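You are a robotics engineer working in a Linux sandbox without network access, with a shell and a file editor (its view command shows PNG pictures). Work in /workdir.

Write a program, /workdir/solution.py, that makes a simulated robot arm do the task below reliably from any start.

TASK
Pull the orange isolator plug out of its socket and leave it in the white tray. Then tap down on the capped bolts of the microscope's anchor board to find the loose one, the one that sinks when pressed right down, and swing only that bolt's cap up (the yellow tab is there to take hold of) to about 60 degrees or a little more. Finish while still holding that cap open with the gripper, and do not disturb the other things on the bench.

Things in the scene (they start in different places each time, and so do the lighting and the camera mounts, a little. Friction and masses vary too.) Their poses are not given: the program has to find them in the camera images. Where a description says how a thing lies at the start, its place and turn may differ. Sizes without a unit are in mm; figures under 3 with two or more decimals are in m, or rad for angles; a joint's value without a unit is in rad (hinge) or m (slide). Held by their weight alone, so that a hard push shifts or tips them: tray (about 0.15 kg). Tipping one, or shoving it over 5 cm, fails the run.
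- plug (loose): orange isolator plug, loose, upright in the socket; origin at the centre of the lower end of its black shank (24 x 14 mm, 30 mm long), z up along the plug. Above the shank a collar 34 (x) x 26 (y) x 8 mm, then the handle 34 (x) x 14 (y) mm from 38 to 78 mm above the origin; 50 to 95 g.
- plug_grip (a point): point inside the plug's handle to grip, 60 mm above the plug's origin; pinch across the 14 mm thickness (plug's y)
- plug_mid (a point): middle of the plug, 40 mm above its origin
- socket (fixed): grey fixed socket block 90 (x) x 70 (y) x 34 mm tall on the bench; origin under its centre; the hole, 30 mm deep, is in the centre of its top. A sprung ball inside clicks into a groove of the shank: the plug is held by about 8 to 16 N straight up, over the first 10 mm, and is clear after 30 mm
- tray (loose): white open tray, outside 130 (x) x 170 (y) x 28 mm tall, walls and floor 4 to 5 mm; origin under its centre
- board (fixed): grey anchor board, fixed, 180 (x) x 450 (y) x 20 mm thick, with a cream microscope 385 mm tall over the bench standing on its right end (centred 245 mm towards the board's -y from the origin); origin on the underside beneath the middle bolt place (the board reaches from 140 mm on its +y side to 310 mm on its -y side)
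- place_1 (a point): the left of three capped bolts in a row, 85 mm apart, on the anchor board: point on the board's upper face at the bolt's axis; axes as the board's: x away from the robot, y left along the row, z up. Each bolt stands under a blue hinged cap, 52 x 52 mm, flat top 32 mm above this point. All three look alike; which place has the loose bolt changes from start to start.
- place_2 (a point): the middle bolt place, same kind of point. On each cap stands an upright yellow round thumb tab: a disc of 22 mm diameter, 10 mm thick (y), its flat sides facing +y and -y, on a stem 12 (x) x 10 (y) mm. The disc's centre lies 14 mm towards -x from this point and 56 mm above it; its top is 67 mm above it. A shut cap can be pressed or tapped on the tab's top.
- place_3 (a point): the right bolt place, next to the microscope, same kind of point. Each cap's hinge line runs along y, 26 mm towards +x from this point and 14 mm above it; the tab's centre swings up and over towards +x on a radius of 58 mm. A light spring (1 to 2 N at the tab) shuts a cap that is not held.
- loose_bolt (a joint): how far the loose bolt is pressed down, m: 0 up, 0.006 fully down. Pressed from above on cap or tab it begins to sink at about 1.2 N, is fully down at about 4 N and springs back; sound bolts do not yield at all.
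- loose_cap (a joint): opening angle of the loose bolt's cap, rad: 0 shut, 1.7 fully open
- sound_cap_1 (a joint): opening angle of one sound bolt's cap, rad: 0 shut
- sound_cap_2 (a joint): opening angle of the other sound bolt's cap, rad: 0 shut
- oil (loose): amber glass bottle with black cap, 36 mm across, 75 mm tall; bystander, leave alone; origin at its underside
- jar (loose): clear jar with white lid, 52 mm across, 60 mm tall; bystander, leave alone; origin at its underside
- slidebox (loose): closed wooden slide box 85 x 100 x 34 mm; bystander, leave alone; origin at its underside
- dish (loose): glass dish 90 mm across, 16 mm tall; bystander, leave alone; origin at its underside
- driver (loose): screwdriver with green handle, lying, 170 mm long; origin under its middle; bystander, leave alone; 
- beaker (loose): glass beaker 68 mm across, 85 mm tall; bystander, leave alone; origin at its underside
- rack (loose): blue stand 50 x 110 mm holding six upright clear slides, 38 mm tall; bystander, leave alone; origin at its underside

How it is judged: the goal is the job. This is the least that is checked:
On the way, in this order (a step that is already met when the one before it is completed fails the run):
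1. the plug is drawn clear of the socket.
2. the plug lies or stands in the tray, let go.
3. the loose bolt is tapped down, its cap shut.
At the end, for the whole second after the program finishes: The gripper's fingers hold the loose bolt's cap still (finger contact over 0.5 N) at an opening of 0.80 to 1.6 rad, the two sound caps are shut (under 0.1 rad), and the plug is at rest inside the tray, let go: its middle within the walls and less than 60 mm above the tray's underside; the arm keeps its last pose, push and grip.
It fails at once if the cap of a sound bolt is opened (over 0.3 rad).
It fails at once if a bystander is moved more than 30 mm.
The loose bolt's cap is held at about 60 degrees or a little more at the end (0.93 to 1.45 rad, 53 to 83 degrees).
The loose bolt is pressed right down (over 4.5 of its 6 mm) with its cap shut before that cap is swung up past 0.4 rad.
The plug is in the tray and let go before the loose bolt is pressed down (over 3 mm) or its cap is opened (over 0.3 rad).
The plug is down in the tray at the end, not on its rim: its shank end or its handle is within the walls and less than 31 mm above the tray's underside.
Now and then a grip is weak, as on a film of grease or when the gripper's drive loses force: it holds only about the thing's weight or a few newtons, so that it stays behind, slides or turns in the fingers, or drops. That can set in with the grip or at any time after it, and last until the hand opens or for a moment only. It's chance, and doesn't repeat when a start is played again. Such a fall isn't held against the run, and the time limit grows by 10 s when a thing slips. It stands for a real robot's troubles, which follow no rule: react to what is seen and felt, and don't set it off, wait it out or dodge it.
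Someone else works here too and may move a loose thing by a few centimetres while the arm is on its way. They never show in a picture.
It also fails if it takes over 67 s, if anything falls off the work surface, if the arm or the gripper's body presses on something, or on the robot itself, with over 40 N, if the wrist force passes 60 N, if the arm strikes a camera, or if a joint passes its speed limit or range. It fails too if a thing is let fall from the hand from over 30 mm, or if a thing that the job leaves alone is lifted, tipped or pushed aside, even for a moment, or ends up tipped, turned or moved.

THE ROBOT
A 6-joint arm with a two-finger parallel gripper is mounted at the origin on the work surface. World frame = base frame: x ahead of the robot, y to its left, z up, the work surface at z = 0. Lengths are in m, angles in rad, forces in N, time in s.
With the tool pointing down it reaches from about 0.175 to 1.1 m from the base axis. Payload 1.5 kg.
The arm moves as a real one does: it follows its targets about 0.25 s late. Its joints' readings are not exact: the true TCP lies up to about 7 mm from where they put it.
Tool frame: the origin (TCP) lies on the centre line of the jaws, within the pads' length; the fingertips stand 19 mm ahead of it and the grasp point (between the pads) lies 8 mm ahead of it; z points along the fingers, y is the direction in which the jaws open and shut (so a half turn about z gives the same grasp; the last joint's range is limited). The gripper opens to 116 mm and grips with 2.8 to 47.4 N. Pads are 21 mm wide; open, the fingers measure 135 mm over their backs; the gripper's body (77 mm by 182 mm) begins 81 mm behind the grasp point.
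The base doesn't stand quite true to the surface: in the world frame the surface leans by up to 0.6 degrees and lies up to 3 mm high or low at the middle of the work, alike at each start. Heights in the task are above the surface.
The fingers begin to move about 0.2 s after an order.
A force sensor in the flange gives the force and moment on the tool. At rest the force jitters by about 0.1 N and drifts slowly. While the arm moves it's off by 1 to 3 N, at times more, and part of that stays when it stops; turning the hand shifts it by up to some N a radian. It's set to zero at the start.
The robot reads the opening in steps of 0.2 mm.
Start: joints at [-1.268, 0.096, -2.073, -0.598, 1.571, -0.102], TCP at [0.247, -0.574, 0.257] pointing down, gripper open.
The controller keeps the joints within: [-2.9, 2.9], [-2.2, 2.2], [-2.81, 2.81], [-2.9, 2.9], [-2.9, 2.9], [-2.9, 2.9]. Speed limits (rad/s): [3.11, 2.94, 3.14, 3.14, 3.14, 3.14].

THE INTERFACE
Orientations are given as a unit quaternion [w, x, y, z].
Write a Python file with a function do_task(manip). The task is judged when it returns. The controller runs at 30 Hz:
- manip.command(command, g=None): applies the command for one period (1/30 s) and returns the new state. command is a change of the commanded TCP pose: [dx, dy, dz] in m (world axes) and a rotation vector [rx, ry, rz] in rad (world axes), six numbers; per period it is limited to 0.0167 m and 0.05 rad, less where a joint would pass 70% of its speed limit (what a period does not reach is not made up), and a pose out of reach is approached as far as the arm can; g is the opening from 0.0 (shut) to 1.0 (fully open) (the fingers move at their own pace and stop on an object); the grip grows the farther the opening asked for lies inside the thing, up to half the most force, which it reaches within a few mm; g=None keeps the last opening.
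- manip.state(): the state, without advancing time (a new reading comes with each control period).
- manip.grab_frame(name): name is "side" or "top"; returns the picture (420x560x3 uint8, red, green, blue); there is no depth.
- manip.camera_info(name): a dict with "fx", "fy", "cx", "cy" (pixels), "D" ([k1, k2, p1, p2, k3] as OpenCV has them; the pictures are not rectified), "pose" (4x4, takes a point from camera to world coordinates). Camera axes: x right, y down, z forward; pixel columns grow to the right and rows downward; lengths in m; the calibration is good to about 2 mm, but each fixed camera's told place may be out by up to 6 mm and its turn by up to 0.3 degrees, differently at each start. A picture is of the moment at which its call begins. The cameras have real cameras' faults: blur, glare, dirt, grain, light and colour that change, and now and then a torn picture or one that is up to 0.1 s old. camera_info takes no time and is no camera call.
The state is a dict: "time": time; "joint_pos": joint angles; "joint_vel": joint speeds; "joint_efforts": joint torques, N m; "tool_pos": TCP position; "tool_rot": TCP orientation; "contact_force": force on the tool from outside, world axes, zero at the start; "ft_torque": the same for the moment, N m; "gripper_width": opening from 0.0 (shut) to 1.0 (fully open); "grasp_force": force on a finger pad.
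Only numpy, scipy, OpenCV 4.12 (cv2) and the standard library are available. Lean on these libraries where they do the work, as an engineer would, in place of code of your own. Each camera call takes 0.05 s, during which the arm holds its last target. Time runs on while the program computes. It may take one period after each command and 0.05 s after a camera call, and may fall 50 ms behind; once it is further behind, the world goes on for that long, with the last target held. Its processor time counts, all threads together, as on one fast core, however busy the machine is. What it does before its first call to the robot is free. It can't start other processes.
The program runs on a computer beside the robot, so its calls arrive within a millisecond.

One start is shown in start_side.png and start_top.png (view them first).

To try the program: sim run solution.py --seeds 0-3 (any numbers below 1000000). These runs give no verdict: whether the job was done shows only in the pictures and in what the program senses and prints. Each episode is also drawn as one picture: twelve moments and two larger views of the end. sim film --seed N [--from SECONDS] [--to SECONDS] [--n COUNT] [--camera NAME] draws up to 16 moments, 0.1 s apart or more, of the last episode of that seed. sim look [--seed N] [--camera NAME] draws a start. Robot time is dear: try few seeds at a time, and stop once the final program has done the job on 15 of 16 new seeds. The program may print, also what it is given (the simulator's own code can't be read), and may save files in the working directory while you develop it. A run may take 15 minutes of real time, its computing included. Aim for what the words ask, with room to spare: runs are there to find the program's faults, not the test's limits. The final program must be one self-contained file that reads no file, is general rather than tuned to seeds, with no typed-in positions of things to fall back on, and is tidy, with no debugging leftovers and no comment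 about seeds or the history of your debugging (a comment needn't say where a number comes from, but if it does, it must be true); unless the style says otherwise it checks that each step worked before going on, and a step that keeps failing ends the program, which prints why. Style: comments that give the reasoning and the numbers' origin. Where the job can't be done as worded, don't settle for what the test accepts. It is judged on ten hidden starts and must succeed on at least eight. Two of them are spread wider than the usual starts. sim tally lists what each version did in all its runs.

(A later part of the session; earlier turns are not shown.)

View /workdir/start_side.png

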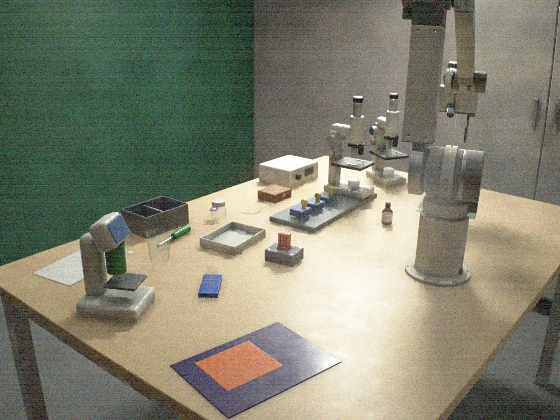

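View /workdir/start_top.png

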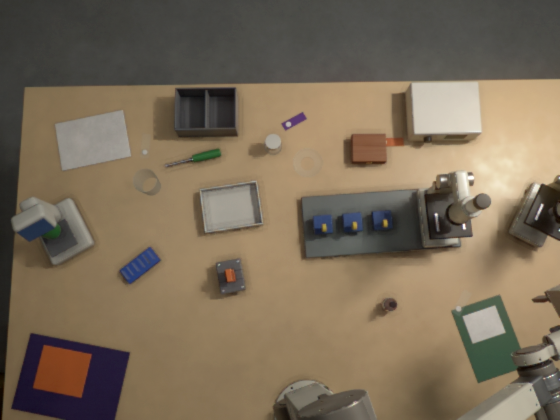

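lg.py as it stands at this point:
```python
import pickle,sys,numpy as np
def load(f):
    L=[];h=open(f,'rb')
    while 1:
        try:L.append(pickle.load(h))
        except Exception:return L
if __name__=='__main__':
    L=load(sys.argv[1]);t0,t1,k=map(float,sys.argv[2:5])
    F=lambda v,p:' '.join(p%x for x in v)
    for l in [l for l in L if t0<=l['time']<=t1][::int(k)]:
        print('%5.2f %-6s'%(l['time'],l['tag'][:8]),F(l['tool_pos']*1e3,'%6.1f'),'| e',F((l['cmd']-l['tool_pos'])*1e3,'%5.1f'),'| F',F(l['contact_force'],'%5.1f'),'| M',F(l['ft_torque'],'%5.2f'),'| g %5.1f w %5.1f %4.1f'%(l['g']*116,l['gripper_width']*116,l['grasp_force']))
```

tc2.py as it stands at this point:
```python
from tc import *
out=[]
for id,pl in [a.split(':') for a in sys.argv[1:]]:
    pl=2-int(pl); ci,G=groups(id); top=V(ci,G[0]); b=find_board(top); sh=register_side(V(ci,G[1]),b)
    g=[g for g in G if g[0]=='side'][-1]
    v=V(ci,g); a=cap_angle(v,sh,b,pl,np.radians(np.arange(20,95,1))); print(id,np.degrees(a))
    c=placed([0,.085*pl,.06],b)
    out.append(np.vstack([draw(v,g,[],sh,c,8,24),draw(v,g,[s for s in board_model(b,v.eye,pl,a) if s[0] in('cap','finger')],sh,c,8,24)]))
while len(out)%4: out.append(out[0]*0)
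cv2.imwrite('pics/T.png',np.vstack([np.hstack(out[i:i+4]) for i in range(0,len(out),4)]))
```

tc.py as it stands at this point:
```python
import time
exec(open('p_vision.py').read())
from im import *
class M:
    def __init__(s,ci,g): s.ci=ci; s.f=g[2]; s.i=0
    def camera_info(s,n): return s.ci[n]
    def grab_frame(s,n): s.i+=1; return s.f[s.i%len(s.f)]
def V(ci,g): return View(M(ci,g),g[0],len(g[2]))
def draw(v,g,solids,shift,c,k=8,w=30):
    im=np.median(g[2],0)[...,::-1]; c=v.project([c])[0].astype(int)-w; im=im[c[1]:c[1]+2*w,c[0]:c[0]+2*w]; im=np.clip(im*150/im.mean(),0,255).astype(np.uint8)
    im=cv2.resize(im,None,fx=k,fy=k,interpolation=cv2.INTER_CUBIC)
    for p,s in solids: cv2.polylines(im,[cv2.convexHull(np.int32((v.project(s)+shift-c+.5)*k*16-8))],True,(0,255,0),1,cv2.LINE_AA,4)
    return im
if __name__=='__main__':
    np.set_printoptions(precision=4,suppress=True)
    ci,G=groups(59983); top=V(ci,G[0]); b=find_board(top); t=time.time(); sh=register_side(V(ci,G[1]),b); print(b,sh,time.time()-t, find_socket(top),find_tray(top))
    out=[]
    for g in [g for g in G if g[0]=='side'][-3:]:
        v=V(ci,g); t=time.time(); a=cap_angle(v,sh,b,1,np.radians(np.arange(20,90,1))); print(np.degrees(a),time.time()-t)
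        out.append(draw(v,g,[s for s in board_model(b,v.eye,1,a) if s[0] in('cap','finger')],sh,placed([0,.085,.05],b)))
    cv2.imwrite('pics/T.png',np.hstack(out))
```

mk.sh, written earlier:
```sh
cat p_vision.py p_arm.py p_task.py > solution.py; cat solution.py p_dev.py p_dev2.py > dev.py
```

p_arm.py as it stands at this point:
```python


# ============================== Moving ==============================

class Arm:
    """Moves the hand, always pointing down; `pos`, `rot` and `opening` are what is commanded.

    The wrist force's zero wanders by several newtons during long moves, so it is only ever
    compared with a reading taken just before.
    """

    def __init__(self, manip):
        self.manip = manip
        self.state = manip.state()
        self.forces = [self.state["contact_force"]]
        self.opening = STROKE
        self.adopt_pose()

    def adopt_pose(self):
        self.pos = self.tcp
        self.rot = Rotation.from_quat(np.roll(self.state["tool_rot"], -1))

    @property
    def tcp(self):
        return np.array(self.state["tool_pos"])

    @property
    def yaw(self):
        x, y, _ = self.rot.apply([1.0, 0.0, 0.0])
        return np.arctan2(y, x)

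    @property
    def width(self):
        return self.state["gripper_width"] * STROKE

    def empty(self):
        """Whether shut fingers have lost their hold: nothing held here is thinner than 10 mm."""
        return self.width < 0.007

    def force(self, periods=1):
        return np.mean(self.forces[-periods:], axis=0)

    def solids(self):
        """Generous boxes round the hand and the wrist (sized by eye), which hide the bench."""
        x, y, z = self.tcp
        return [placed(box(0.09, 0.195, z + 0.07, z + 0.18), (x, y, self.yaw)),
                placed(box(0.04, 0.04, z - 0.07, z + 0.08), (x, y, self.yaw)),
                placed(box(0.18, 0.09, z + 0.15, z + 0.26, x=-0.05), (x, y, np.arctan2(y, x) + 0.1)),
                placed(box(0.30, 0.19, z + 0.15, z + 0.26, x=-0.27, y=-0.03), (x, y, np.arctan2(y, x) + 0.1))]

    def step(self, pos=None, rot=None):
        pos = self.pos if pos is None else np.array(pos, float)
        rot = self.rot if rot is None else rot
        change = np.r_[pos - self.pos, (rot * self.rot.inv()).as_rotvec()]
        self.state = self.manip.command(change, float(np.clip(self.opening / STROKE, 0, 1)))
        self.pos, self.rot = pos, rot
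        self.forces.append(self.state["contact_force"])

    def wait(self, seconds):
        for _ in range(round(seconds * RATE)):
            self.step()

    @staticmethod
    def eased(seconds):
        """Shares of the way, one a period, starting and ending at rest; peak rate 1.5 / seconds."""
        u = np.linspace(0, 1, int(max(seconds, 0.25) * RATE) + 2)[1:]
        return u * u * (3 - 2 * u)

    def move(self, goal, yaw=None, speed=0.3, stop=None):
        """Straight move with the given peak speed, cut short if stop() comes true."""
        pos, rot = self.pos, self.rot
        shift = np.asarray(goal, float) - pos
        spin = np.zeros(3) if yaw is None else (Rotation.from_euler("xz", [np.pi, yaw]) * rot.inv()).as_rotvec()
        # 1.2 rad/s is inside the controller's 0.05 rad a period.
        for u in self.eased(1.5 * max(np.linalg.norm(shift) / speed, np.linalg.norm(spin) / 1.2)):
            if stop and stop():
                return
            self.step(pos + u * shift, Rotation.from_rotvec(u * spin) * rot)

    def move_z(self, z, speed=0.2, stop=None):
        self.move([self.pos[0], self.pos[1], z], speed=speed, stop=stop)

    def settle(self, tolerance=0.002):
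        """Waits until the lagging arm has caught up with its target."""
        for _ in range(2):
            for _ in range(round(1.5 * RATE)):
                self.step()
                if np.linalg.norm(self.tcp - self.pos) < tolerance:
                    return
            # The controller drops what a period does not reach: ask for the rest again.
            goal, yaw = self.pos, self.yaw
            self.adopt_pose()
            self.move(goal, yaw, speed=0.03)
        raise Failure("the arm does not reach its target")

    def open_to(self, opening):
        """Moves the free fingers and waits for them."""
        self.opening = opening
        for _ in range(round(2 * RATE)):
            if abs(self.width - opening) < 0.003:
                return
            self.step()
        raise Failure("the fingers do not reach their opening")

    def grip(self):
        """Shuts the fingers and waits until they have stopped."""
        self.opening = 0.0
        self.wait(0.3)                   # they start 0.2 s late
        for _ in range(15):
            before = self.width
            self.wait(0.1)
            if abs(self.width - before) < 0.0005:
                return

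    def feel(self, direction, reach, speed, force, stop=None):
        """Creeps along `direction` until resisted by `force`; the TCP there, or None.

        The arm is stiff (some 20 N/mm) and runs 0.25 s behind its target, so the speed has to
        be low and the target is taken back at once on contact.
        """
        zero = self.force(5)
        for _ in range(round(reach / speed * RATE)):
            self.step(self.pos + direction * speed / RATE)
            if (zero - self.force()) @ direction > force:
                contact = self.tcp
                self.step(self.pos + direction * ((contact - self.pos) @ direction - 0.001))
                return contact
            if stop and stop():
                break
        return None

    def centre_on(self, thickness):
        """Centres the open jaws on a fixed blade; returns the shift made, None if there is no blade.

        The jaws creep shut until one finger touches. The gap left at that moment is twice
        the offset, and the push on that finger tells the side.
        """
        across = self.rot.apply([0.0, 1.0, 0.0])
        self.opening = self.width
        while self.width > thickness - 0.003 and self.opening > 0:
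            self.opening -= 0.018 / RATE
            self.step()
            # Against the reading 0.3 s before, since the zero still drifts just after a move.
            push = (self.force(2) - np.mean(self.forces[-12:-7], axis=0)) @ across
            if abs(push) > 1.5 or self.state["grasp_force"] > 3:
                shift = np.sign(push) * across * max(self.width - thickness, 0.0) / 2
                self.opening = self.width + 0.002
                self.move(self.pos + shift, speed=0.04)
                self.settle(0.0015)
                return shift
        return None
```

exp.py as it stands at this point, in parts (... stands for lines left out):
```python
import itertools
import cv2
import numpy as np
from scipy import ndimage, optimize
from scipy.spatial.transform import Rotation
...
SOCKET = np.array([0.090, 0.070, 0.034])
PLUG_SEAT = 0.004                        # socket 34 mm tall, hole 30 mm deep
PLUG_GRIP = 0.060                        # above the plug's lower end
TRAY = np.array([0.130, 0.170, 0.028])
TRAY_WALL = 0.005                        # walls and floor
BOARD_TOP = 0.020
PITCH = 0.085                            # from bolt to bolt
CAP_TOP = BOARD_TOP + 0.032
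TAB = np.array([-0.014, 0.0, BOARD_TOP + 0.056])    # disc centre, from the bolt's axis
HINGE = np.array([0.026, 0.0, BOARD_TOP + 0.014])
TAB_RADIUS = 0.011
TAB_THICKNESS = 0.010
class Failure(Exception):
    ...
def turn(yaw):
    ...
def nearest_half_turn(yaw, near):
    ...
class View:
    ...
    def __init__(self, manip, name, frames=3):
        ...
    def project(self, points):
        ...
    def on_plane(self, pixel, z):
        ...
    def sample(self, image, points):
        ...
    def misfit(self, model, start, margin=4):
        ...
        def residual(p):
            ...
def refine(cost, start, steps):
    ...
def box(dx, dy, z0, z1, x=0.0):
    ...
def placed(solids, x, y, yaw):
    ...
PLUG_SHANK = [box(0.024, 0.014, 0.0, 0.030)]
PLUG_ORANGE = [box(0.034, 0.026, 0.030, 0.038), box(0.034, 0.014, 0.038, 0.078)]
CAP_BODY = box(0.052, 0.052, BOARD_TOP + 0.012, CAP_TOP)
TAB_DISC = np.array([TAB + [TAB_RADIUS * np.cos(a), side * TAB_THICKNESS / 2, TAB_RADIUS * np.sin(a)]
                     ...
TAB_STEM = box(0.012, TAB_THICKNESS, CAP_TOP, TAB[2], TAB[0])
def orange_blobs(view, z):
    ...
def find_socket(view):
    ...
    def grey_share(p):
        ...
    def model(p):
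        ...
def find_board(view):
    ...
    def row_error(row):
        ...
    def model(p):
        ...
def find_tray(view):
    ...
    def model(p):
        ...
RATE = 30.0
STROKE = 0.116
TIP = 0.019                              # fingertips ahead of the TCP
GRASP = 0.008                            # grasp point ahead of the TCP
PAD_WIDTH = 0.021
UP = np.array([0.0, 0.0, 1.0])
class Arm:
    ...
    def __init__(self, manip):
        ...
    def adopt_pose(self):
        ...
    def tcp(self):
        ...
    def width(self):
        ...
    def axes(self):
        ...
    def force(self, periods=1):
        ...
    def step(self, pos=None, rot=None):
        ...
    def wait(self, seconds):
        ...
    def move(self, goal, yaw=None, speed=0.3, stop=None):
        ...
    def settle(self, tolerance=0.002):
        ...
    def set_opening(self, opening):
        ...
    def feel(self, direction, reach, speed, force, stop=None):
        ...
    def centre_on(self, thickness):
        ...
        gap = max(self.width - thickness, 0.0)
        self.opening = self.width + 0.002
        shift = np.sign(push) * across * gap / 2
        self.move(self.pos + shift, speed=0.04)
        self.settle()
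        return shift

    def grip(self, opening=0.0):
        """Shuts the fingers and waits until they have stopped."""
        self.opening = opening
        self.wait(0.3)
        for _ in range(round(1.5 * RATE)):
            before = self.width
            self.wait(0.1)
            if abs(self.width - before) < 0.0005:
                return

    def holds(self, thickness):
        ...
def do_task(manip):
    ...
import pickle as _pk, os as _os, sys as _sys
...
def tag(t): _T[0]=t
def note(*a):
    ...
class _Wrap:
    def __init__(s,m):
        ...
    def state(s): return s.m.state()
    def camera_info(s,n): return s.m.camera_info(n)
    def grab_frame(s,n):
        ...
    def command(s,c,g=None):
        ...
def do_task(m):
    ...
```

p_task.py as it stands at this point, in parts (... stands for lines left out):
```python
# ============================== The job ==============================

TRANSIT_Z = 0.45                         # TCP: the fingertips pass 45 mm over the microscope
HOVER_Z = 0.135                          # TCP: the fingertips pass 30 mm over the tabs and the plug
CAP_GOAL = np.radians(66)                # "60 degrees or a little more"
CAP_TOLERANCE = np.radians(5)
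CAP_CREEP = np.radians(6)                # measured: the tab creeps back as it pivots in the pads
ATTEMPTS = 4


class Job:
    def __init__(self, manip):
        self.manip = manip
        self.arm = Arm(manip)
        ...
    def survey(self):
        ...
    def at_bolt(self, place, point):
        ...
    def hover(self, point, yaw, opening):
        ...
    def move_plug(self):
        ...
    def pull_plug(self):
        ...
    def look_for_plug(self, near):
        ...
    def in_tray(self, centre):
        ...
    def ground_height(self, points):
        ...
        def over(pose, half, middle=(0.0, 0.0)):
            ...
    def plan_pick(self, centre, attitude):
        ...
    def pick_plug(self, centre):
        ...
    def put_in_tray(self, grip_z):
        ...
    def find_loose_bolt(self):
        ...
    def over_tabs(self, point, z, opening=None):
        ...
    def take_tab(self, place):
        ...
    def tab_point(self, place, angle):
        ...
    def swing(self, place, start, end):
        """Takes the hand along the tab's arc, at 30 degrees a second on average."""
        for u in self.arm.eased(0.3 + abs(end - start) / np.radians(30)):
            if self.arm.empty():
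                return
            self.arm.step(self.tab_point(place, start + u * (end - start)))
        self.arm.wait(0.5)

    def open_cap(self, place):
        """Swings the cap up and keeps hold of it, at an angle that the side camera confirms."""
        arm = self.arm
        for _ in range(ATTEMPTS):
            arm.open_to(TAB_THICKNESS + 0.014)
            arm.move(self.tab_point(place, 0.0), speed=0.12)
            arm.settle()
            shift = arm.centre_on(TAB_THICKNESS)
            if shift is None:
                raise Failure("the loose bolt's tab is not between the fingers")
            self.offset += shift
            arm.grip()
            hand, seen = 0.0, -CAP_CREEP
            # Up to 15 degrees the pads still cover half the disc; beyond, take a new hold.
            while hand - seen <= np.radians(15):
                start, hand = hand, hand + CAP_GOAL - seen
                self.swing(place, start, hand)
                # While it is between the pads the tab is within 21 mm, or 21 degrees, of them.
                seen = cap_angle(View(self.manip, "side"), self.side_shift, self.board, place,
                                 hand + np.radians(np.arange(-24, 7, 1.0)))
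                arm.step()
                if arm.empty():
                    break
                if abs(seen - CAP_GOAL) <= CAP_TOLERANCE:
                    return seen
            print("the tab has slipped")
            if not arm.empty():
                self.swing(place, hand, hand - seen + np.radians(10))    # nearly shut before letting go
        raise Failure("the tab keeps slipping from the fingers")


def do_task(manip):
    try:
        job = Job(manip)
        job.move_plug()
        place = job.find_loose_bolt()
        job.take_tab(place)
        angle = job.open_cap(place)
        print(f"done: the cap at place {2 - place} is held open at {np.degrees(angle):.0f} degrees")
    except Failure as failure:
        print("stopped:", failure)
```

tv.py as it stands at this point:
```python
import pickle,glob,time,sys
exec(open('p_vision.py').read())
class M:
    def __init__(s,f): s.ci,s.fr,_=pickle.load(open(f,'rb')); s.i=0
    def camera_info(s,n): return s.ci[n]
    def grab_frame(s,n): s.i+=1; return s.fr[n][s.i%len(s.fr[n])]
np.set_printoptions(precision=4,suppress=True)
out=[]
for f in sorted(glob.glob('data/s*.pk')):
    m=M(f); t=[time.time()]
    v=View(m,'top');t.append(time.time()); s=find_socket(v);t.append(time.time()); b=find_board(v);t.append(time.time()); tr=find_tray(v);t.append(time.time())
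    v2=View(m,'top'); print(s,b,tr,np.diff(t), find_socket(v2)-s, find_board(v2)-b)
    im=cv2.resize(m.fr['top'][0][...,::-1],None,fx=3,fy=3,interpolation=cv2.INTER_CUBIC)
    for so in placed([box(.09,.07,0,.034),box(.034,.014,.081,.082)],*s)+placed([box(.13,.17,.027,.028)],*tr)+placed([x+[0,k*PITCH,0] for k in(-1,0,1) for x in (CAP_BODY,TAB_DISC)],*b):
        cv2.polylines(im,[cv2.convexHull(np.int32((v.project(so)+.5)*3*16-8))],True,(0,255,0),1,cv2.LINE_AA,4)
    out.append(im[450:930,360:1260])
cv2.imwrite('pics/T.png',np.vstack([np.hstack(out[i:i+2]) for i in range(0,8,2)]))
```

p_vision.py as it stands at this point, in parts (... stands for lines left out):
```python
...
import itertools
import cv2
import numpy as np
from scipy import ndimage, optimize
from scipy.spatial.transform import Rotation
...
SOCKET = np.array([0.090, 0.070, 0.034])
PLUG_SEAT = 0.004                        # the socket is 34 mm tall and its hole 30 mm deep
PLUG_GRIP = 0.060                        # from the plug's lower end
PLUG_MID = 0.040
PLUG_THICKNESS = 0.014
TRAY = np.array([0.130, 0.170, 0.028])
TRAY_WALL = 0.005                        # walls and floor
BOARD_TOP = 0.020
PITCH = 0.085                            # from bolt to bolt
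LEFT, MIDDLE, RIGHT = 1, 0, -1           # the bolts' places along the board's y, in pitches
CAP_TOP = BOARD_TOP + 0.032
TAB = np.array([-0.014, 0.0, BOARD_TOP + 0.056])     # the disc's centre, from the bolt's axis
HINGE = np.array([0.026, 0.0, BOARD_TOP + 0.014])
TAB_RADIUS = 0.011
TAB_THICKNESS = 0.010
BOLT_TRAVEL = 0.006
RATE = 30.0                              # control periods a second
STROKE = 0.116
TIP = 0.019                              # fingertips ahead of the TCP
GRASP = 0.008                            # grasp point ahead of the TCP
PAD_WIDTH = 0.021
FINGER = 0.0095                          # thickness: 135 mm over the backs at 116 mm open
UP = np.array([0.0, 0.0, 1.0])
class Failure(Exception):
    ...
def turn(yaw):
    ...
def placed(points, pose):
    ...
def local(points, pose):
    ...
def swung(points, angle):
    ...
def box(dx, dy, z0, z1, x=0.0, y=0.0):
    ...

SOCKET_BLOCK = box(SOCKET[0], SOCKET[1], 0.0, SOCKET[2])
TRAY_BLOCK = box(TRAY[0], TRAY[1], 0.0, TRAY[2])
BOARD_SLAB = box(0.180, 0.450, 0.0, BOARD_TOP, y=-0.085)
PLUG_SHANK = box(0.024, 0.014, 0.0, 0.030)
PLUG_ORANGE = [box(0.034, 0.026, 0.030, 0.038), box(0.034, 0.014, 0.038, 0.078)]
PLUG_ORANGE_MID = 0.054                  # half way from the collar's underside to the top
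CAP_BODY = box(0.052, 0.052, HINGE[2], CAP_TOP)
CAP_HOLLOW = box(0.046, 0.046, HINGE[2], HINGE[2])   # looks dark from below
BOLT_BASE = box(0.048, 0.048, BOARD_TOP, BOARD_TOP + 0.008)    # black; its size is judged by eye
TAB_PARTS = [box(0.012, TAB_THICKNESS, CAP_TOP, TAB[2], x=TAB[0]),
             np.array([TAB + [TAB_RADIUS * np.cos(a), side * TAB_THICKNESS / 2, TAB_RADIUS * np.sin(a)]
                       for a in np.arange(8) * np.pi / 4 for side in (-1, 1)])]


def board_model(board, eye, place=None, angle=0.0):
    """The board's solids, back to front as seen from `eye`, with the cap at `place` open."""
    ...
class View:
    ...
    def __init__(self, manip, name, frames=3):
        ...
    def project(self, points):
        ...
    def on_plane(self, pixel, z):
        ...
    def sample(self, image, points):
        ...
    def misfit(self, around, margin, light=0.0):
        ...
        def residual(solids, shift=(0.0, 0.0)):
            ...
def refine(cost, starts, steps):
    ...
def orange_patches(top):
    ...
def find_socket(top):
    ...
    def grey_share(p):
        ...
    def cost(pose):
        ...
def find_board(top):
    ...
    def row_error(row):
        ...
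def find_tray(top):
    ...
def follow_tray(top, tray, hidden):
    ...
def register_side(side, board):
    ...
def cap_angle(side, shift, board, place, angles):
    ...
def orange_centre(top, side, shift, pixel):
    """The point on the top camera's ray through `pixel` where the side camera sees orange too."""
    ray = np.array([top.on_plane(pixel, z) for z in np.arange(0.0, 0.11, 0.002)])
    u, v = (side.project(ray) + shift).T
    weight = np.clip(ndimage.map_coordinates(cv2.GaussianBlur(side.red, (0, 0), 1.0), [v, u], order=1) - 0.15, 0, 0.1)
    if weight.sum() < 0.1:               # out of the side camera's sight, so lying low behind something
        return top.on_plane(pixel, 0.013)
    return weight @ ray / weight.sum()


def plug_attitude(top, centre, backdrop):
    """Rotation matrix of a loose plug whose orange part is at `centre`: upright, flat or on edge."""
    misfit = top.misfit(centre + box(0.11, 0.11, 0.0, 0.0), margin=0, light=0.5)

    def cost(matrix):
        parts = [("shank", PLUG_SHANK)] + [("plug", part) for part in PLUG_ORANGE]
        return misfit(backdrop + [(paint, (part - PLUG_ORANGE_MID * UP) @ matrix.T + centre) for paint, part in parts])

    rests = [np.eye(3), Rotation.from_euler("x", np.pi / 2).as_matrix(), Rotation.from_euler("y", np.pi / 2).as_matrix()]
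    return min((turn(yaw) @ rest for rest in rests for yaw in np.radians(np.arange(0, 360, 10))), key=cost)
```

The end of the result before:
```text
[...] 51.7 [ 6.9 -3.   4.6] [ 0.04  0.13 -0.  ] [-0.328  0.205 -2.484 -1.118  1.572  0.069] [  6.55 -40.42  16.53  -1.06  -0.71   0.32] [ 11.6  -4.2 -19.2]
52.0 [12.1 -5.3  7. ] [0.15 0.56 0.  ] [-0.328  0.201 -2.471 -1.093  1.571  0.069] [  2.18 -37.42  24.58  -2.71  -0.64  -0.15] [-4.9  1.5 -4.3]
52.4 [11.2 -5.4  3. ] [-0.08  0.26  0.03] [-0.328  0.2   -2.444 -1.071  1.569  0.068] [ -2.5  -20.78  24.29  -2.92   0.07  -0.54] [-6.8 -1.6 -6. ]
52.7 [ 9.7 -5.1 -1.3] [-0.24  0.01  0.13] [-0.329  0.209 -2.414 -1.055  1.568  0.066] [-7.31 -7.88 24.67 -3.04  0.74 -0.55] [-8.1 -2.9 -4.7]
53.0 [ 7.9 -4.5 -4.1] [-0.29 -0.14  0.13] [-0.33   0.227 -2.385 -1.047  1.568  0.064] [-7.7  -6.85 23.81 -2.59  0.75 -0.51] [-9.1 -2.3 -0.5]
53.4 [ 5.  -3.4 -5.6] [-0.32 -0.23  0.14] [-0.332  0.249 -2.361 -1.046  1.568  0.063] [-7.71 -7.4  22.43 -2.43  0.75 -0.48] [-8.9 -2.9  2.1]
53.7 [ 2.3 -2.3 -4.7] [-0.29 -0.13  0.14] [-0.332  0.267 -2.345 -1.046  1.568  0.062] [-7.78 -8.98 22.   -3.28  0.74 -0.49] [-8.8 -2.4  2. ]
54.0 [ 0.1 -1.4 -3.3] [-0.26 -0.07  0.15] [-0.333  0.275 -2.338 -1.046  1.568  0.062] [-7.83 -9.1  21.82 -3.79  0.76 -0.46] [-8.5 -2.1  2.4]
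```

```bash
cd /workdir; cat > p_x.py <<'E'

def _real(manip):
    job=Job(manip); arm=job.arm
    arm.move_z(TRANSIT_Z,.45); p=job.at_bolt(MIDDLE,TAB); job.offset=np.array([-0.0053,0.0048,-0.0034])
    job.hover(job.at_bolt(0,TAB),job.board[2],.03); arm.move(job.tab_point(0,0),speed=.12); arm.settle(); job.offset+=arm.centre_on(.01)
    for g in np.arange(10.6,8.7,-.1):
        arm.opening=g/1000; arm.wait(.4); print('%.1f %.2f %.1f'%(g,arm.width*1e3,arm.state['grasp_force']),arm.force(3).round(1))
    for g in np.arange(8.8,10.3,.2):
        arm.opening=g/1000; arm.wait(.4); print('%.1f %.2f %.1f'%(g,arm.width*1e3,arm.state['grasp_force']),arm.force(3).round(1))
E
cat dev.py p_x.py > exp.py; sim run exp.py --seeds 3-3
```

```text
seed 3: ran (19.32 s, 0.05 s of it while the program computed)
  peaks (forces smoothed over 0.04 s; joint_speed as a share of its limit): {'wrist_N': 4.67, 'joint_speed': 0.38}
  printed:
    id 64070
    0.2 find_socket [ 0.3865  0.1883 -0.4038]
    0.2 find_board [ 0.4382 -0.1613 -0.4463]
    0.3 find_tray [ 0.5555  0.3389 -0.1391]
    0.5 register_side [-0.2223 -1.4817]
    6.8 centre_on [ 0.0001  0.0001 -0.    ]
    10.6 10.64 1.0 [-0.5  2.2  0.1]
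    10.5 10.45 1.1 [-0.6  2.6  0.3]
    10.4 10.45 1.3 [-0.7  2.9  0.4]
    10.3 10.26 1.5 [-0.4  3.2  0.4]
    10.2 10.26 1.6 [-0.2  3.5  0.5]
    10.1 10.07 2.0 [-0.4  3.8  0.5]
    10.0 10.07 3.9 [-0.3  4.   0.6]
    9.9 10.07 6.5 [-0.2  4.2  0.7]
    9.8 10.07 9.3 [-0.3  4.3  0.8]
    9.7 10.07 12.3 [-0.   4.5  0.7]
    9.6 9.88 15.6 [-0.   4.7  0.6]
    9.5 9.88 18.9 [-0.2  4.7  0.7]
    9.4 9.88 22.3 [0.1 4.8 0.6]
    9.3 9.88 23.7 [0.1 4.9 0.7]
    9.2 9.88 23.7 [0.1 4.7 0.6]
    9.1 9.88 23.7 [0.  4.7 0.7]
    9.0 9.88 23.7 [-0.1  4.9  0.7]
    8.9 9.88 23.7 [-0.   4.9  0.6]
    8.8 9.88 23.7 [0.  4.7 0.7]
    8.7 9.88 23.7 [-0.   4.8  0.6]
    8.8 9.88 23.7 [-0.   4.9  0.7]
    9.0 9.88 23.7 [-0.   5.   0.7]
    9.2 9.88 23.7 [-0.1  4.8  0.7]
    9.4 9.88 22.3 [0.  4.9 0.6]
    9.6 9.88 15.6 [-0.2  4.7  0.7]
    9.8 10.07 9.3 [-0.2  4.4  0.6]
    10.0 10.07 3.9 [-0.3  4.   0.5]
    10.2 10.26 1.6 [-0.5  3.6  0.5]
seed 3 drawn, picture: /workdir/pics/film_16_3.png
1 run
```

```bash
cd /workdir; python3 - <<'E'
s=open('p_arm.py').read()
s=s.replace('''        self.forces = [self.state["contact_force"]]
''','''        self.forces = [self.state["contact_force"]]
        self.pad_forces = [self.state["grasp_force"]]
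''')
s=s.replace('''        self.forces.append(self.state["contact_force"])
''','''        self.forces.append(self.state["contact_force"])
        self.pad_forces.append(self.state["grasp_force"])
''')
s=s.replace('''        """Whether shut fingers have lost their hold: nothing held here is thinner than 10 mm."""
        return self.width < 0.007
''','''        """Whether the fingers have lost their hold; nothing held here is thinner than 10 mm."""
        return self.width < 0.007 or max(self.pad_forces[-5:]) < 0.3
''')
s=s.replace('''    def grip(self):
        """Shuts the fingers and waits until they have stopped."""
        self.opening = 0.0
''','''    def grip(self, opening=0.0):
        """Closes the fingers, by default with all their force, and waits until they have stopped."""
        self.opening = opening
''')
open('p_arm.py','w').write(s)
s=open('p_task.py').read()
i=s.index("    def open_cap"); j=s.index("def do_task")
s=s[:i]+'''    def hand_angle(self, place):
        """The cap angle that the hand's measured position stands for; under load it stops short."""
        x, _, z = turn(self.board[2]).T @ (self.arm.tcp - self.tab_point(place, 0.0)) + TAB - HINGE
        return np.arctan2(TAB[2] - HINGE[2], TAB[0] - HINGE[0]) - np.arctan2(z, x)

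    def open_cap(self, place):
        """Swings the cap up and keeps hold of it, at an angle that the side camera confirms."""
        arm = self.arm
        for _ in range(ATTEMPTS):
            arm.open_to(TAB_THICKNESS + 0.012)
            arm.move(self.tab_point(place, 0.0), speed=0.12)
            arm.settle()
            shift = arm.centre_on(TAB_THICKNESS)
            if shift is None:
                raise Failure("the loose bolt's tab is not between the fingers")
            self.offset += shift
            arm.grip(TAB_PINCH)
            asked, seen = 0.0, -CAP_CREEP
            for _ in range(3):
                start, asked = asked, asked + CAP_GOAL - seen
                self.swing(place, start, asked)
                arm.opening = 0.0        # a firm hold while it stands still
                hand = self.hand_angle(place)
                # While it is between the pads the tab is within 21 mm, or 21 degrees, of them.
                seen = cap_angle(View(self.manip, "side"), self.side_shift, self.board, place,
                                 hand + np.radians(np.arange(-24, 7, 1.0)))
                arm.wait(0.2)
                # Beyond 14 degrees of creep the pads cover too little of the disc.
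                if arm.empty() or hand - seen > np.radians(14):
                    break
                if abs(seen - CAP_GOAL) <= CAP_TOLERANCE:
                    return seen
                arm.opening = TAB_PINCH
            print("the tab has slipped")
            if not arm.empty():
                arm.opening = TAB_PINCH
                self.swing(place, asked, asked - seen + np.radians(15))    # nearly shut before letting go
        raise Failure("the tab keeps slipping from the fingers")


'''+s[j:]
s=s.replace("ATTEMPTS = 4","TAB_PINCH = TAB_THICKNESS - 0.00025      # measured: about 10 N a pad, light enough for it to pivot\nATTEMPTS = 4")
open('p_task.py','w').write(s)
E
echo "_spym(Job,'hand_angle')" >> p_dev2.py; sh mk.sh; sim run dev.py --seeds 3-6 | grep -v -e find_ -e follow -e regis -e drawn;  python3 lg.py logs/64070.log 39.8 45 4
```

```text
seed 3: ran (55.47 s, 0.12 s of it while the program computed)
  peaks (forces smoothed over 0.04 s; joint_speed as a share of its limit): {'wrist_N': 24.57, 'joint_speed': 0.38}; upsets: ['tray was moved 25 mm at 4.7 s']
  printed:
    id 64070
    9.3 centre_on [ 0.  0. -0.]
    12.7 orange_centre [0.3862 0.1867 0.0539]
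    the plug has slipped; it is still in its socket
    18.4 centre_on [-0. -0.  0.]
    25.6 feel [0.5438 0.3587 0.0728]
    28.9 orange_centre [0.5445 0.3606 0.0541]
    33.2 centre_on [ 0.0009  0.0018 -0.    ]
    37.2 feel [ 0.4292 -0.155   0.0614]
    40.7 feel [ 0.4697 -0.0802  0.0676]
    46.2 feel [ 0.4395 -0.16    0.0816]
    46.5 offset [-0.0053  0.0048 -0.0034]
    48.7 centre_on [ 0.0001  0.0003 -0.    ]
    52.4 hand_angle 1.1820506605620384
    52.5 cap_angle 57.726514020855866
    53.8 hand_angle 1.329487365769261
    54.0 cap_angle 64.1740149745442
    done: the cap at place 2 is held open at 64 degrees
seed 4: ran (47.15 s, 0.08 s of it while the program computed)
  peaks (forces smoothed over 0.04 s; joint_speed as a share of its limit): {'wrist_N': 27.68, 'joint_speed': 0.31}
  printed:
    id 57733
    9.3 centre_on [ 0.0001 -0.0009  0.    ]
    15.8 feel [0.6173 0.3529 0.0773]
    18.7 orange_centre [0.6163 0.3542 0.0581]
    22.5 centre_on [-0. -0.  0.]
    25.5 feel [ 0.5112 -0.0176  0.0677]
    30.0 feel [0.5476 0.0597 0.0678]
    35.0 feel [ 0.4819 -0.0971  0.0614]
    39.2 feel [ 0.4964 -0.1043  0.0818]
    39.5 offset [ 0.0019 -0.0016 -0.0032]
    41.9 centre_on [ 0.  0. -0.]
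    45.5 hand_angle 1.2449249675414378
    45.6 cap_angle 61.328946450585384
    done: the cap at place 3 is held open at 61 degrees
seed 5: ran (44.63 s, 0.07 s of it while the program computed)
  peaks (forces smoothed over 0.04 s; joint_speed as a share of its limit): {'wrist_N': 20.34, 'joint_speed': 0.41}
  printed:
    id 66029
    9.4 centre_on [ 0.0001 -0.0018  0.    ]
    17.1 feel [0.6649 0.2106 0.0724]
    19.7 orange_centre [0.668  0.2133 0.0532]
    23.4 centre_on [-0.0001 -0.0002  0.    ]
    26.4 feel [ 0.598  -0.0712  0.0679]
    31.9 feel [0.6286 0.0085 0.0617]
    36.8 feel [0.6397 0.0049 0.0818]
    37.0 offset [-0.0023 -0.0013 -0.0031]
    39.4 centre_on [-0.0001 -0.0003  0.    ]
    43.0 hand_angle 1.1769937148064593
    43.1 cap_angle 61.43677237183459
    done: the cap at place 1 is held open at 61 degrees
seed 6: ran (50.32 s, 0.07 s of it while the program computed)
  peaks (forces smoothed over 0.04 s; joint_speed as a share of its limit): {'wrist_N': 24.4, 'joint_speed': 0.44}
  printed:
    id 60963
    9.6 centre_on [ 0. -0.  0.]
    16.5 feel [0.515  0.2968 0.0733]
    19.5 orange_centre [0.5182 0.2977 0.0527]
    23.6 centre_on [ 0.0003  0.0016 -0.    ]
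    26.6 feel [ 0.5205 -0.1152  0.0677]
    31.1 feel [ 0.5382 -0.032   0.0678]
    36.1 feel [ 0.511  -0.1998  0.0614]
    41.0 feel [ 0.5206 -0.2014  0.0817]
    41.3 offset [-0.0041  0.0023 -0.0032]
    43.6 centre_on [ 0.0001  0.0006 -0.    ]
    47.2 hand_angle 1.1735189402601813
    47.4 cap_angle 57.23768245557338
    48.7 hand_angle 1.3244333054287583
    48.8 cap_angle 62.88443864762895
    done: the cap at place 3 is held open at 63 degrees
4 run
39.80 feel    469.9  -80.3   72.7 | e  -0.4   0.5  -2.1 | F  -1.1   0.1   0.3 | M  0.01  0.02 -0.01 | g  26.0 w  26.0  0.0
39.93 feel    469.8  -80.2   72.1 | e  -0.3   0.5  -2.3 | F  -1.5   0.3   0.4 | M  0.01  0.01 -0.02 | g  26.0 w  26.0  0.0
40.07 feel    469.6  -80.2   71.3 | e  -0.2   0.4  -2.2 | F  -1.5   0.3   0.3 | M  0.00  0.02  0.01 | g  26.0 w  26.0  0.0
40.20 feel    469.6  -80.2   70.4 | e  -0.1   0.4  -2.2 | F  -1.5   0.1   0.3 | M  0.01  0.04  0.01 | g  26.0 w  26.0  0.0
40.33 feel    469.6  -80.2   69.6 | e  -0.1   0.4  -2.2 | F  -1.0   0.2  -0.2 | M -0.00  0.01  0.00 | g  26.0 w  26.0  0.0
40.47 feel    469.6  -80.2   68.8 | e  -0.1   0.4  -2.2 | F  -1.1   0.2  -0.2 | M  0.01  0.02  0.00 | g  26.0 w  26.0  0.0
40.60 feel    469.6  -80.2   68.0 | e  -0.1   0.4  -2.2 | F  -1.6   0.3   0.0 | M -0.00  0.01  0.00 | g  26.0 w  26.0  0.0
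40.73 feel    469.7  -80.2   67.6 | e  -0.2   0.4   1.0 | F -14.1   4.7  22.0 | M  1.15  2.80  0.07 | g  26.0 w  26.0 11.0
40.87 move    469.6  -80.1   67.7 | e  -0.2   0.4  21.8 | F  -8.7   3.3  11.0 | M  0.77  1.58  0.06 | g  26.0 w  26.0  5.5
41.00 move    467.3  -79.5   74.2 | e   2.2  -0.3  42.7 | F  -0.8   0.4  -0.7 | M -0.00  0.01 -0.00 | g  26.0 w  26.0  0.0
41.13 settle  466.3  -79.2   93.4 | e   3.1  -0.6  25.2 | F  -1.2   0.3   0.4 | M  0.01  0.02 -0.00 | g  26.0 w  26.0  0.0
41.27 settle  465.7  -78.9  106.7 | e   3.8  -0.8  11.9 | F  -1.1   0.0  -0.1 | M  0.00  0.03 -0.00 | g  26.0 w  26.0  0.0
41.40 move    467.2  -79.4  113.2 | e   1.4 -11.0   5.4 | F  -1.4   0.1  -0.2 | M  0.01  0.02  0.01 | g   0.0 w  26.0  0.0
41.53 move    468.5  -82.9  116.4 | e  -2.7 -42.2   2.3 | F  -1.7   2.4  -0.7 | M  0.10  0.01 -0.02 | g   0.0 w  24.5  0.0
41.67 move    468.0 -103.1  118.7 | e  -5.0 -56.6  -0.1 | F  -2.0   0.9  -1.2 | M  0.06  0.01 -0.00 | g   0.0 w   9.7  0.0
41.80 settle  467.1 -132.6  121.5 | e  -5.0 -37.9  -2.9 | F  -0.6  -0.4  -0.1 | M -0.02  0.01 -0.00 | g   0.0 w   0.6  0.0
41.93 settle  465.1 -154.7  121.6 | e  -3.1 -15.8  -3.0 | F  -1.2  -0.4   0.5 | M -0.03  0.02  0.00 | g   0.0 w   0.4  0.0
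42.07 settle  463.4 -164.5  120.5 | e  -1.3  -6.0  -1.9 | F  -1.0  -0.2  -0.3 | M -0.02  0.02 -0.01 | g   0.0 w   0.4  0.0
42.20 move    462.6 -168.0  119.7 | e  -0.5  -2.5  -7.0 | F  -1.2   0.5  -0.3 | M  0.00  0.02  0.01 | g   0.0 w   0.4  0.0
42.33 move    461.7 -169.0  116.1 | e   0.4  -1.4 -21.1 | F  -1.3   0.9  -0.2 | M  0.03  0.04 -0.00 | g   0.0 w   0.4  0.0
42.47 move    464.0 -171.0  107.2 | e  -2.0   0.6 -25.8 | F  -1.5  -0.0   0.0 | M  0.01  0.01 -0.01 | g   0.0 w   0.4  0.0
42.60 settle  464.9 -172.0   94.1 | e  -2.8   1.5 -13.4 | F  -1.9   0.3  -0.3 | M  0.00  0.01 -0.00 | g   0.0 w   0.4  0.0
42.73 settle  464.2 -171.7   86.1 | e  -2.1   1.3  -5.5 | F  -1.1   0.1  -0.1 | M  0.02  0.01  0.00 | g   0.0 w   0.4  0.0
42.87 settle  463.0 -171.2   83.4 | e  -1.0   0.8  -2.8 | F  -1.3   0.5  -0.5 | M  0.02  0.01 -0.01 | g   0.0 w   0.4  0.0
43.00 settle  462.8 -171.1   82.7 | e  -0.7   0.7  -2.1 | F  -1.3   0.3  -0.3 | M  0.01  0.02 -0.01 | g   0.0 w   0.4  0.0
43.13 feel    462.6 -171.1   82.3 | e  -0.8   0.7  -1.6 | F  -1.1   0.1  -0.1 | M  0.03  0.02  0.00 | g   0.0 w   0.4  0.0
43.27 feel    462.3 -170.9   81.9 | e  -1.6   1.1  -1.2 | F  -1.1   0.3   0.3 | M -0.00  0.01 -0.01 | g   0.0 w   0.4  0.0
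43.40 feel    461.5 -170.5   81.3 | e  -1.8   1.2  -0.7 | F  -1.4  -0.1   0.2 | M  0.01  0.01 -0.01 | g   0.0 w   0.4  0.0
43.53 feel    460.2 -169.9   80.6 | e  -1.6   1.1   0.1 | F  -1.2   0.7  -0.3 | M  0.01  0.02 -0.02 | g   0.0 w   0.4  0.0
43.67 feel    458.9 -169.2   79.7 | e  -1.4   1.0   0.9 | F  -1.0  -0.2  -0.1 | M  0.01  0.01 -0.01 | g   0.0 w   0.4  0.0
43.80 feel    457.6 -168.6   79.3 | e  -1.2   0.9   1.3 | F  -1.4   0.4  -0.5 | M  0.01  0.02 -0.01 | g   0.0 w   0.4  0.0
43.93 feel    457.0 -168.3   80.3 | e  -1.6   1.1   0.3 | F  -1.3   0.4  -0.2 | M  0.01  0.02 -0.00 | g   0.0 w   0.4  0.0
44.07 feel    456.2 -168.0   81.1 | e  -2.0   1.3  -0.5 | F  -1.3   0.2  -0.4 | M  0.01  0.01 -0.01 | g   0.0 w   0.4  0.0
44.20 feel    455.2 -167.5   81.3 | e  -2.0   1.3  -0.7 | F  -1.4   0.5  -0.6 | M  0.01  0.01 -0.00 | g   0.0 w   0.4  0.0
44.33 feel    454.1 -167.0   81.4 | e  -2.1   1.3  -0.7 | F  -0.8   0.4  -0.1 | M  0.02  0.01  0.00 | g   0.0 w   0.4  0.0
44.47 feel    453.0 -166.5   81.4 | e  -2.1   1.3  -0.8 | F  -1.2   0.4  -0.2 | M  0.02  0.02 -0.01 | g   0.0 w   0.4  0.0
44.60 feel    452.0 -166.0   81.4 | e  -2.1   1.3  -0.8 | F  -1.2   0.2  -0.2 | M  0.02  0.01 -0.02 | g   0.0 w   0.4  0.0
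44.73 feel    450.9 -165.5   81.4 | e  -2.1   1.3  -0.8 | F  -0.8   0.1  -0.3 | M  0.00  0.02 -0.01 | g   0.0 w   0.4  0.0
44.87 feel    449.8 -164.9   81.4 | e  -2.1   1.3  -0.8 | F  -1.0   0.2  -0.3 | M  0.00  0.01  0.01 | g   0.0 w   0.4  0.0
45.00 feel    448.7 -164.4   81.4 | e  -2.1   1.3  -0.8 | F  -1.3   0.5  -0.4 | M  0.02  0.03 -0.01 | g   0.0 w   0.4  0.0
```

```bash
cd /workdir; cat > p_x.py <<'E'

def _real(manip):
    job=Job(manip); arm=job.arm
    arm.move_z(TRANSIT_Z,.45); job.offset=np.array([-0.0053,0.0048,-0.0034])
    job.hover(job.at_bolt(0,TAB),job.board[2],.03); arm.move(job.tab_point(0,0),speed=.12); arm.settle(); job.offset+=arm.centre_on(.01)
    arm.grip(); R=turn(job.board[2]); h=job.at_bolt(0,HINGE); p0=arm.pos.copy(); r0=arm.rot; m0=Rotation.from_quat(np.roll(arm.state['tool_rot'],-1)); a0=0
    for a1 in (55,62,70):
        for u in arm.eased(.5+(a1-a0)/15):
            r=Rotation.from_rotvec(R[:,1]*np.radians(a0+u*(a1-a0))); arm.step(h+r.apply(p0-h),r*r0)
        a0=a1; arm.wait(.7)
        print('rot',np.degrees((Rotation.from_quat(np.roll(arm.state['tool_rot'],-1))*m0.inv()).magnitude()),arm.force(3),(arm.pos-arm.tcp)*1e3)
        cap_angle(View(manip,'side'),job.side_shift,job.board,0,np.radians(np.arange(30,95,1.)))
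E
cat dev.py p_x.py > exp.py; sim run exp.py --seeds 3-3; python3 tc2.py 64070:2 57733:3 66029:1 60963:3
```

View /workdir/pics/T.png

```text
seed 3: ran (17.3 s, 0.08 s of it while the program computed)
  peaks (forces smoothed over 0.04 s; joint_speed as a share of its limit): {'wrist_N': 8.71, 'joint_speed': 0.38}
  printed:
    id 64070
    0.2 find_socket [ 0.3865  0.1883 -0.4038]
    0.2 find_board [ 0.4382 -0.1613 -0.4463]
    0.3 find_tray [ 0.5555  0.3389 -0.1391]
    0.5 register_side [-0.2223 -1.4817]
    6.8 centre_on [ 0.0001  0.0001 -0.    ]
    rot 55.32128531782751 [-4.41046186  4.94555653  2.1330223 ] [ 2.14423461 -0.63453294  0.16549737]
    12.3 cap_angle 47.0
    rot 62.29674849948599 [-3.84978503  4.73202135  2.48402261] [ 1.94140898 -0.50996922 -0.00215311]
    14.1 cap_angle 56.0
    rot 70.26801289199024 [-3.88859025  4.61160667  2.87142512] [ 1.60467113 -0.33625657 -0.24351039]
    16.0 cap_angle 64.0
seed 3 drawn, picture: /workdir/pics/film_21_3.png
1 run
64070 64.0
57733 59.99999999999999
66029 62.0
60963 62.0
```

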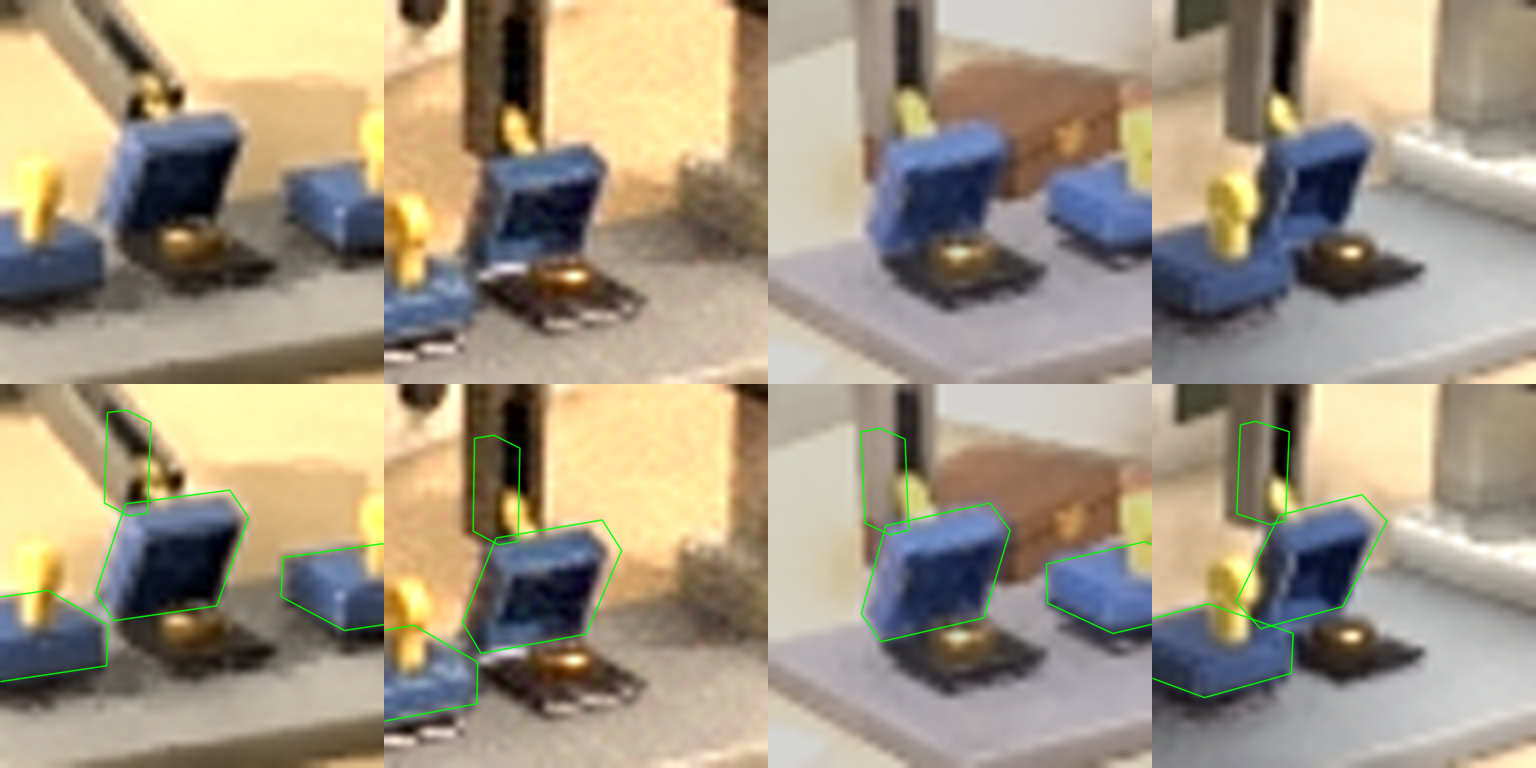

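```bash
cd /workdir; cp logs/64070.img logs/rigid.img; cat > tc3.py <<'E'
import tc
from tc import *
D=[]
for id,pl,n in (('rigid',0,3),('59983',1,3),('57733',-1,1),('66029',1,1),('60963',-1,2),('61537',-1,2),('67800',-1,2)):
    ci,G=groups(id); b=find_board(V(ci,G[0])); D.append((b,pl,V(ci,G[1]),[V(ci,g) for g in G if g[0]=='side'][-n:]))
print('ref: rigid 55 62 70 | hand 45 56 68 | 71 | 67 | 67 76 | 67 75| ')
for sz,z0,z1,hol in ((.052,0,0,.046),(.048,0,.002,.044),(.048,.002,.002,.044),(.046,.003,.003,.042),(.049,.004,.0015,.044),(.048,.002,.002,.036),(.052,.004,0,.046),(.044,.003,.003,.04)):
    tc.CAP_BODY=box(sz,sz,HINGE[2]+z0,CAP_TOP-z1); tc.CAP_HOLLOW=box(hol,hol,HINGE[2]+z0,HINGE[2]+z0); r=[];c=[]
    for b,pl,s0,S in D:
        sh=register_side(s0,b); r.append([int(round(np.degrees(cap_angle(v,sh,b,pl,np.radians(np.arange(34,85,1.)))))) for v in S])
        so=board_model(b,s0.eye); c.append(s0.misfit(placed(box(.06,.23,.02,.09),b),2)(so,sh))
    print(sz,z0,z1,hol,r,np.round(np.mean(c)*1e3,2))
E
python3 tc3.py
```

```text
ref: rigid 55 62 70 | hand 45 56 68 | 71 | 67 | 67 76 | 67 75| 
0.052 0 0 0.046 [[47, 56, 64], [41, 52, 61], [60], [62], [56, 62], [57, 65], [57, 63]] 4.48
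0.048 0 0.002 0.044 [[51, 57, 66], [44, 55, 64], [64], [63], [58, 64], [58, 66], [60, 66]] 4.25
0.048 0.002 0.002 0.044 [[50, 57, 65], [44, 54, 64], [63], [62], [57, 61], [57, 64], [59, 65]] 4.46
0.046 0.003 0.003 0.042 [[51, 58, 65], [44, 54, 65], [64], [60], [58, 62], [57, 64], [60, 65]] 5.0
0.049 0.004 0.0015 0.044 [[50, 57, 63], [44, 53, 62], [63], [60], [57, 61], [56, 61], [59, 63]] 4.71
0.048 0.002 0.002 0.036 [[50, 57, 65], [44, 54, 64], [63], [62], [57, 60], [57, 62], [59, 65]] 4.46
0.052 0.004 0 0.046 [[49, 55, 63], [42, 52, 61], [62], [60], [56, 60], [55, 62], [58, 63]] 4.7
0.044 0.003 0.003 0.04 [[51, 58, 64], [44, 54, 66], [63], [58], [59, 61], [57, 63], [60, 64]] 5.37
```

```bash
cd /workdir; sed -i 's/^for sz,z0,z1,hol in .*/for sz,z0,z1,hol in ((.048,-.002,.002,.044),(.049,-.001,.002,.045),(.048,-.001,.003,.044),(.047,-.002,.003,.043),(.05,0,.002,.046),(.048,0,.001,.044),(.048,-.004,.002,.044)):/' tc3.py; python3 tc3.py
```

```text
ref: rigid 55 62 70 | hand 45 56 68 | 71 | 67 | 67 76 | 67 75| 
0.048 -0.002 0.002 0.044 [[50, 57, 65], [44, 55, 65], [65], [63], [59, 63], [58, 66], [61, 67]] 4.2
0.049 -0.001 0.002 0.045 [[51, 57, 65], [44, 54, 64], [63], [63], [59, 64], [59, 66], [60, 66]] 4.2
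0.048 -0.001 0.003 0.044 [[51, 58, 65], [45, 56, 66], [64], [63], [59, 64], [59, 65], [61, 66]] 4.27
0.047 -0.002 0.003 0.043 [[51, 59, 69], [45, 55, 66], [65], [64], [59, 64], [59, 66], [61, 68]] 4.3
0.05 0 0.002 0.046 [[50, 57, 64], [43, 54, 64], [62], [62], [59, 64], [59, 64], [60, 66]] 4.21
0.048 0 0.001 0.044 [[50, 58, 66], [43, 54, 63], [64], [63], [58, 64], [57, 64], [59, 64]] 4.22
0.048 -0.004 0.002 0.044 [[50, 57, 66], [44, 54, 63], [64], [64], [60, 66], [61, 67], [61, 67]] 4.3
```

```bash
cd /workdir; python3 - <<'E'
s=open('p_vision.py').read()
s=s.replace('''CAP_BODY = box(0.052, 0.052, HINGE[2], CAP_TOP)
CAP_HOLLOW = box(0.046, 0.046, HINGE[2], HINGE[2])   # looks dark from below
BOLT_BASE = box(0.048, 0.048, BOARD_TOP, BOARD_TOP + 0.008)    # black; its size is judged by eye
''','''# The cap is sized to match the pictures, in which its rounded edges make it look 4 mm smaller.
CAP_BODY = box(0.048, 0.048, BOARD_TOP + 0.012, CAP_TOP - 0.002)
CAP_HOLLOW = box(0.044, 0.044, BOARD_TOP + 0.012, BOARD_TOP + 0.012)    # dark, seen from below
BOLT_BASE = box(0.048, 0.048, BOARD_TOP, BOARD_TOP + 0.008)             # black; sized by eye
''')
old=s[s.index("    weight = np.clip(ndimage.map_coord"):s.index("def plug_attitude")]
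s=s.replace(old,'''    red = ndimage.map_coordinates(cv2.GaussianBlur(side.red, (0, 0), 1.0), [v, u], order=1)
    if red.max() < 0.15:                 # out of the side camera's sight, so lying low behind something
        return top.on_plane(pixel, 0.013)
    runs, _ = ndimage.label(red > 0.6 * red.max())           # leaves out duller things behind it
    return ray[runs == runs[red.argmax()]].mean(axis=0)


''')
open('p_vision.py','w').write(s)
E
cat > tt.py <<'E'
from tc import *
import glob,pickle
np.set_printoptions(precision=3,suppress=True)
for f in sorted(glob.glob('data/s*.pk')):
    ci,fr,_=pickle.load(open(f,'rb')); top=V(ci,['top',0,fr['top'][:3]]); side=V(ci,['side',0,fr['side'][:3]])
    so,b,tr=find_socket(top),find_board(top),find_tray(top); sh=register_side(side,b)
    px=min(orange_patches(top),key=lambda c:np.linalg.norm(top.on_plane(c,.058)[:2]-so[:2])); c=orange_centre(top,side,sh,px)
    t=time.time();A=plug_attitude(top,c,[("board", placed(BOARD_SLAB,b)), ("tray", placed(TRAY_BLOCK,tr)),("socket", placed(SOCKET_BLOCK,so))]);t=time.time()-t
    cell, corner, n = 0.005, np.array([-0.1, -0.55]), 270
    grid = np.float32([[0, 0], [n, 0], [n, n], [0, n]])
    pixels = np.float32(top.project(np.c_[corner + grid * cell, np.full(4, TRAY[2])]))
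    white = np.clip(top.cool, 0, 0.35) + 0.1 * np.clip(top.light, -0.4, 0.3)
    plan = cv2.warpPerspective(white, cv2.getPerspectiveTransform(pixels, grid), (n, n)); a,b_=13,17; R=[]
    for degrees in range(-90, 90, 6):
        warp = cv2.getRotationMatrix2D((n / 2, n / 2), degrees, 1.0)
        turned = cv2.warpAffine(plan, warp, (n, n))
        strips = cv2.blur(turned, (3, 2 * b_ - 3)), cv2.blur(turned, (2 * a - 3, 3))
        score = np.min([np.roll(strip, sign * (half - 2), axis) - np.roll(strip, sign * (half + 2), axis) for strip, half, axis in zip(strips, (a, b_), (1, 0)) for sign in (-1, 1)], axis=0)
        for r,cc in zip(*np.nonzero((score==ndimage.maximum_filter(score,15))&(score>.03))): R.append((score[r,cc],*(corner + cell * (cv2.invertAffineTransform(warp) @ [cc,r, 1]))))
    R=np.array(sorted(R)[::-1]); o=R[np.linalg.norm(R[:,1:]-tr[:2],axis=1)>.06][0]
    print(R[0],o,'light',top.sample(top.light,[[*tr[:2],0],[*o[1:],0]]),'|',c-[*so[:2],0],A[:,2],'%.2f'%t,len(orange_patches(top)))
E
python3 tt.py
```

```text
[0.193 0.552 0.394] [0.149 0.895 0.285] light [ 0.278 -0.956] | [-0.002 -0.     0.054] [0. 0. 1.] 0.09 2
[0.241 0.499 0.177] [0.156 0.516 0.71 ] light [ 0.217 -0.632] | [-0.    -0.003  0.056] [0. 0. 1.] 0.11 5
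[0.119 0.553 0.344] [0.111 0.522 0.691] light [ 0.346 -0.457] | [-0.    -0.002  0.053] [0. 0. 1.] 0.15 4
[0.235 0.595 0.364] [0.124 0.89  0.289] light [ 0.315 -0.497] | [-0.001 -0.002  0.054] [0. 0. 1.] 0.12 2
[0.241 0.61  0.35 ] [0.179 0.515 0.689] light [ 0.293 -0.67 ] | [ 0.    -0.     0.052] [0. 0. 1.] 0.11 3
[0.237 0.666 0.215] [0.157 0.885 0.28 ] light [ 0.243 -1.033] | [ 0.    -0.001  0.048] [0. 0. 1.] 0.16 2
[0.262 0.512 0.292] [0.172 0.515 0.689] light [ 0.312 -0.578] | [ 0.001 -0.002  0.051] [0. 0. 1.] 0.17 3
[0.232 0.52  0.385] [0.161 0.52  0.692] light [ 0.296 -0.622] | [-0.001 -0.002  0.049] [0. 0. 1.] 0.10 3
```

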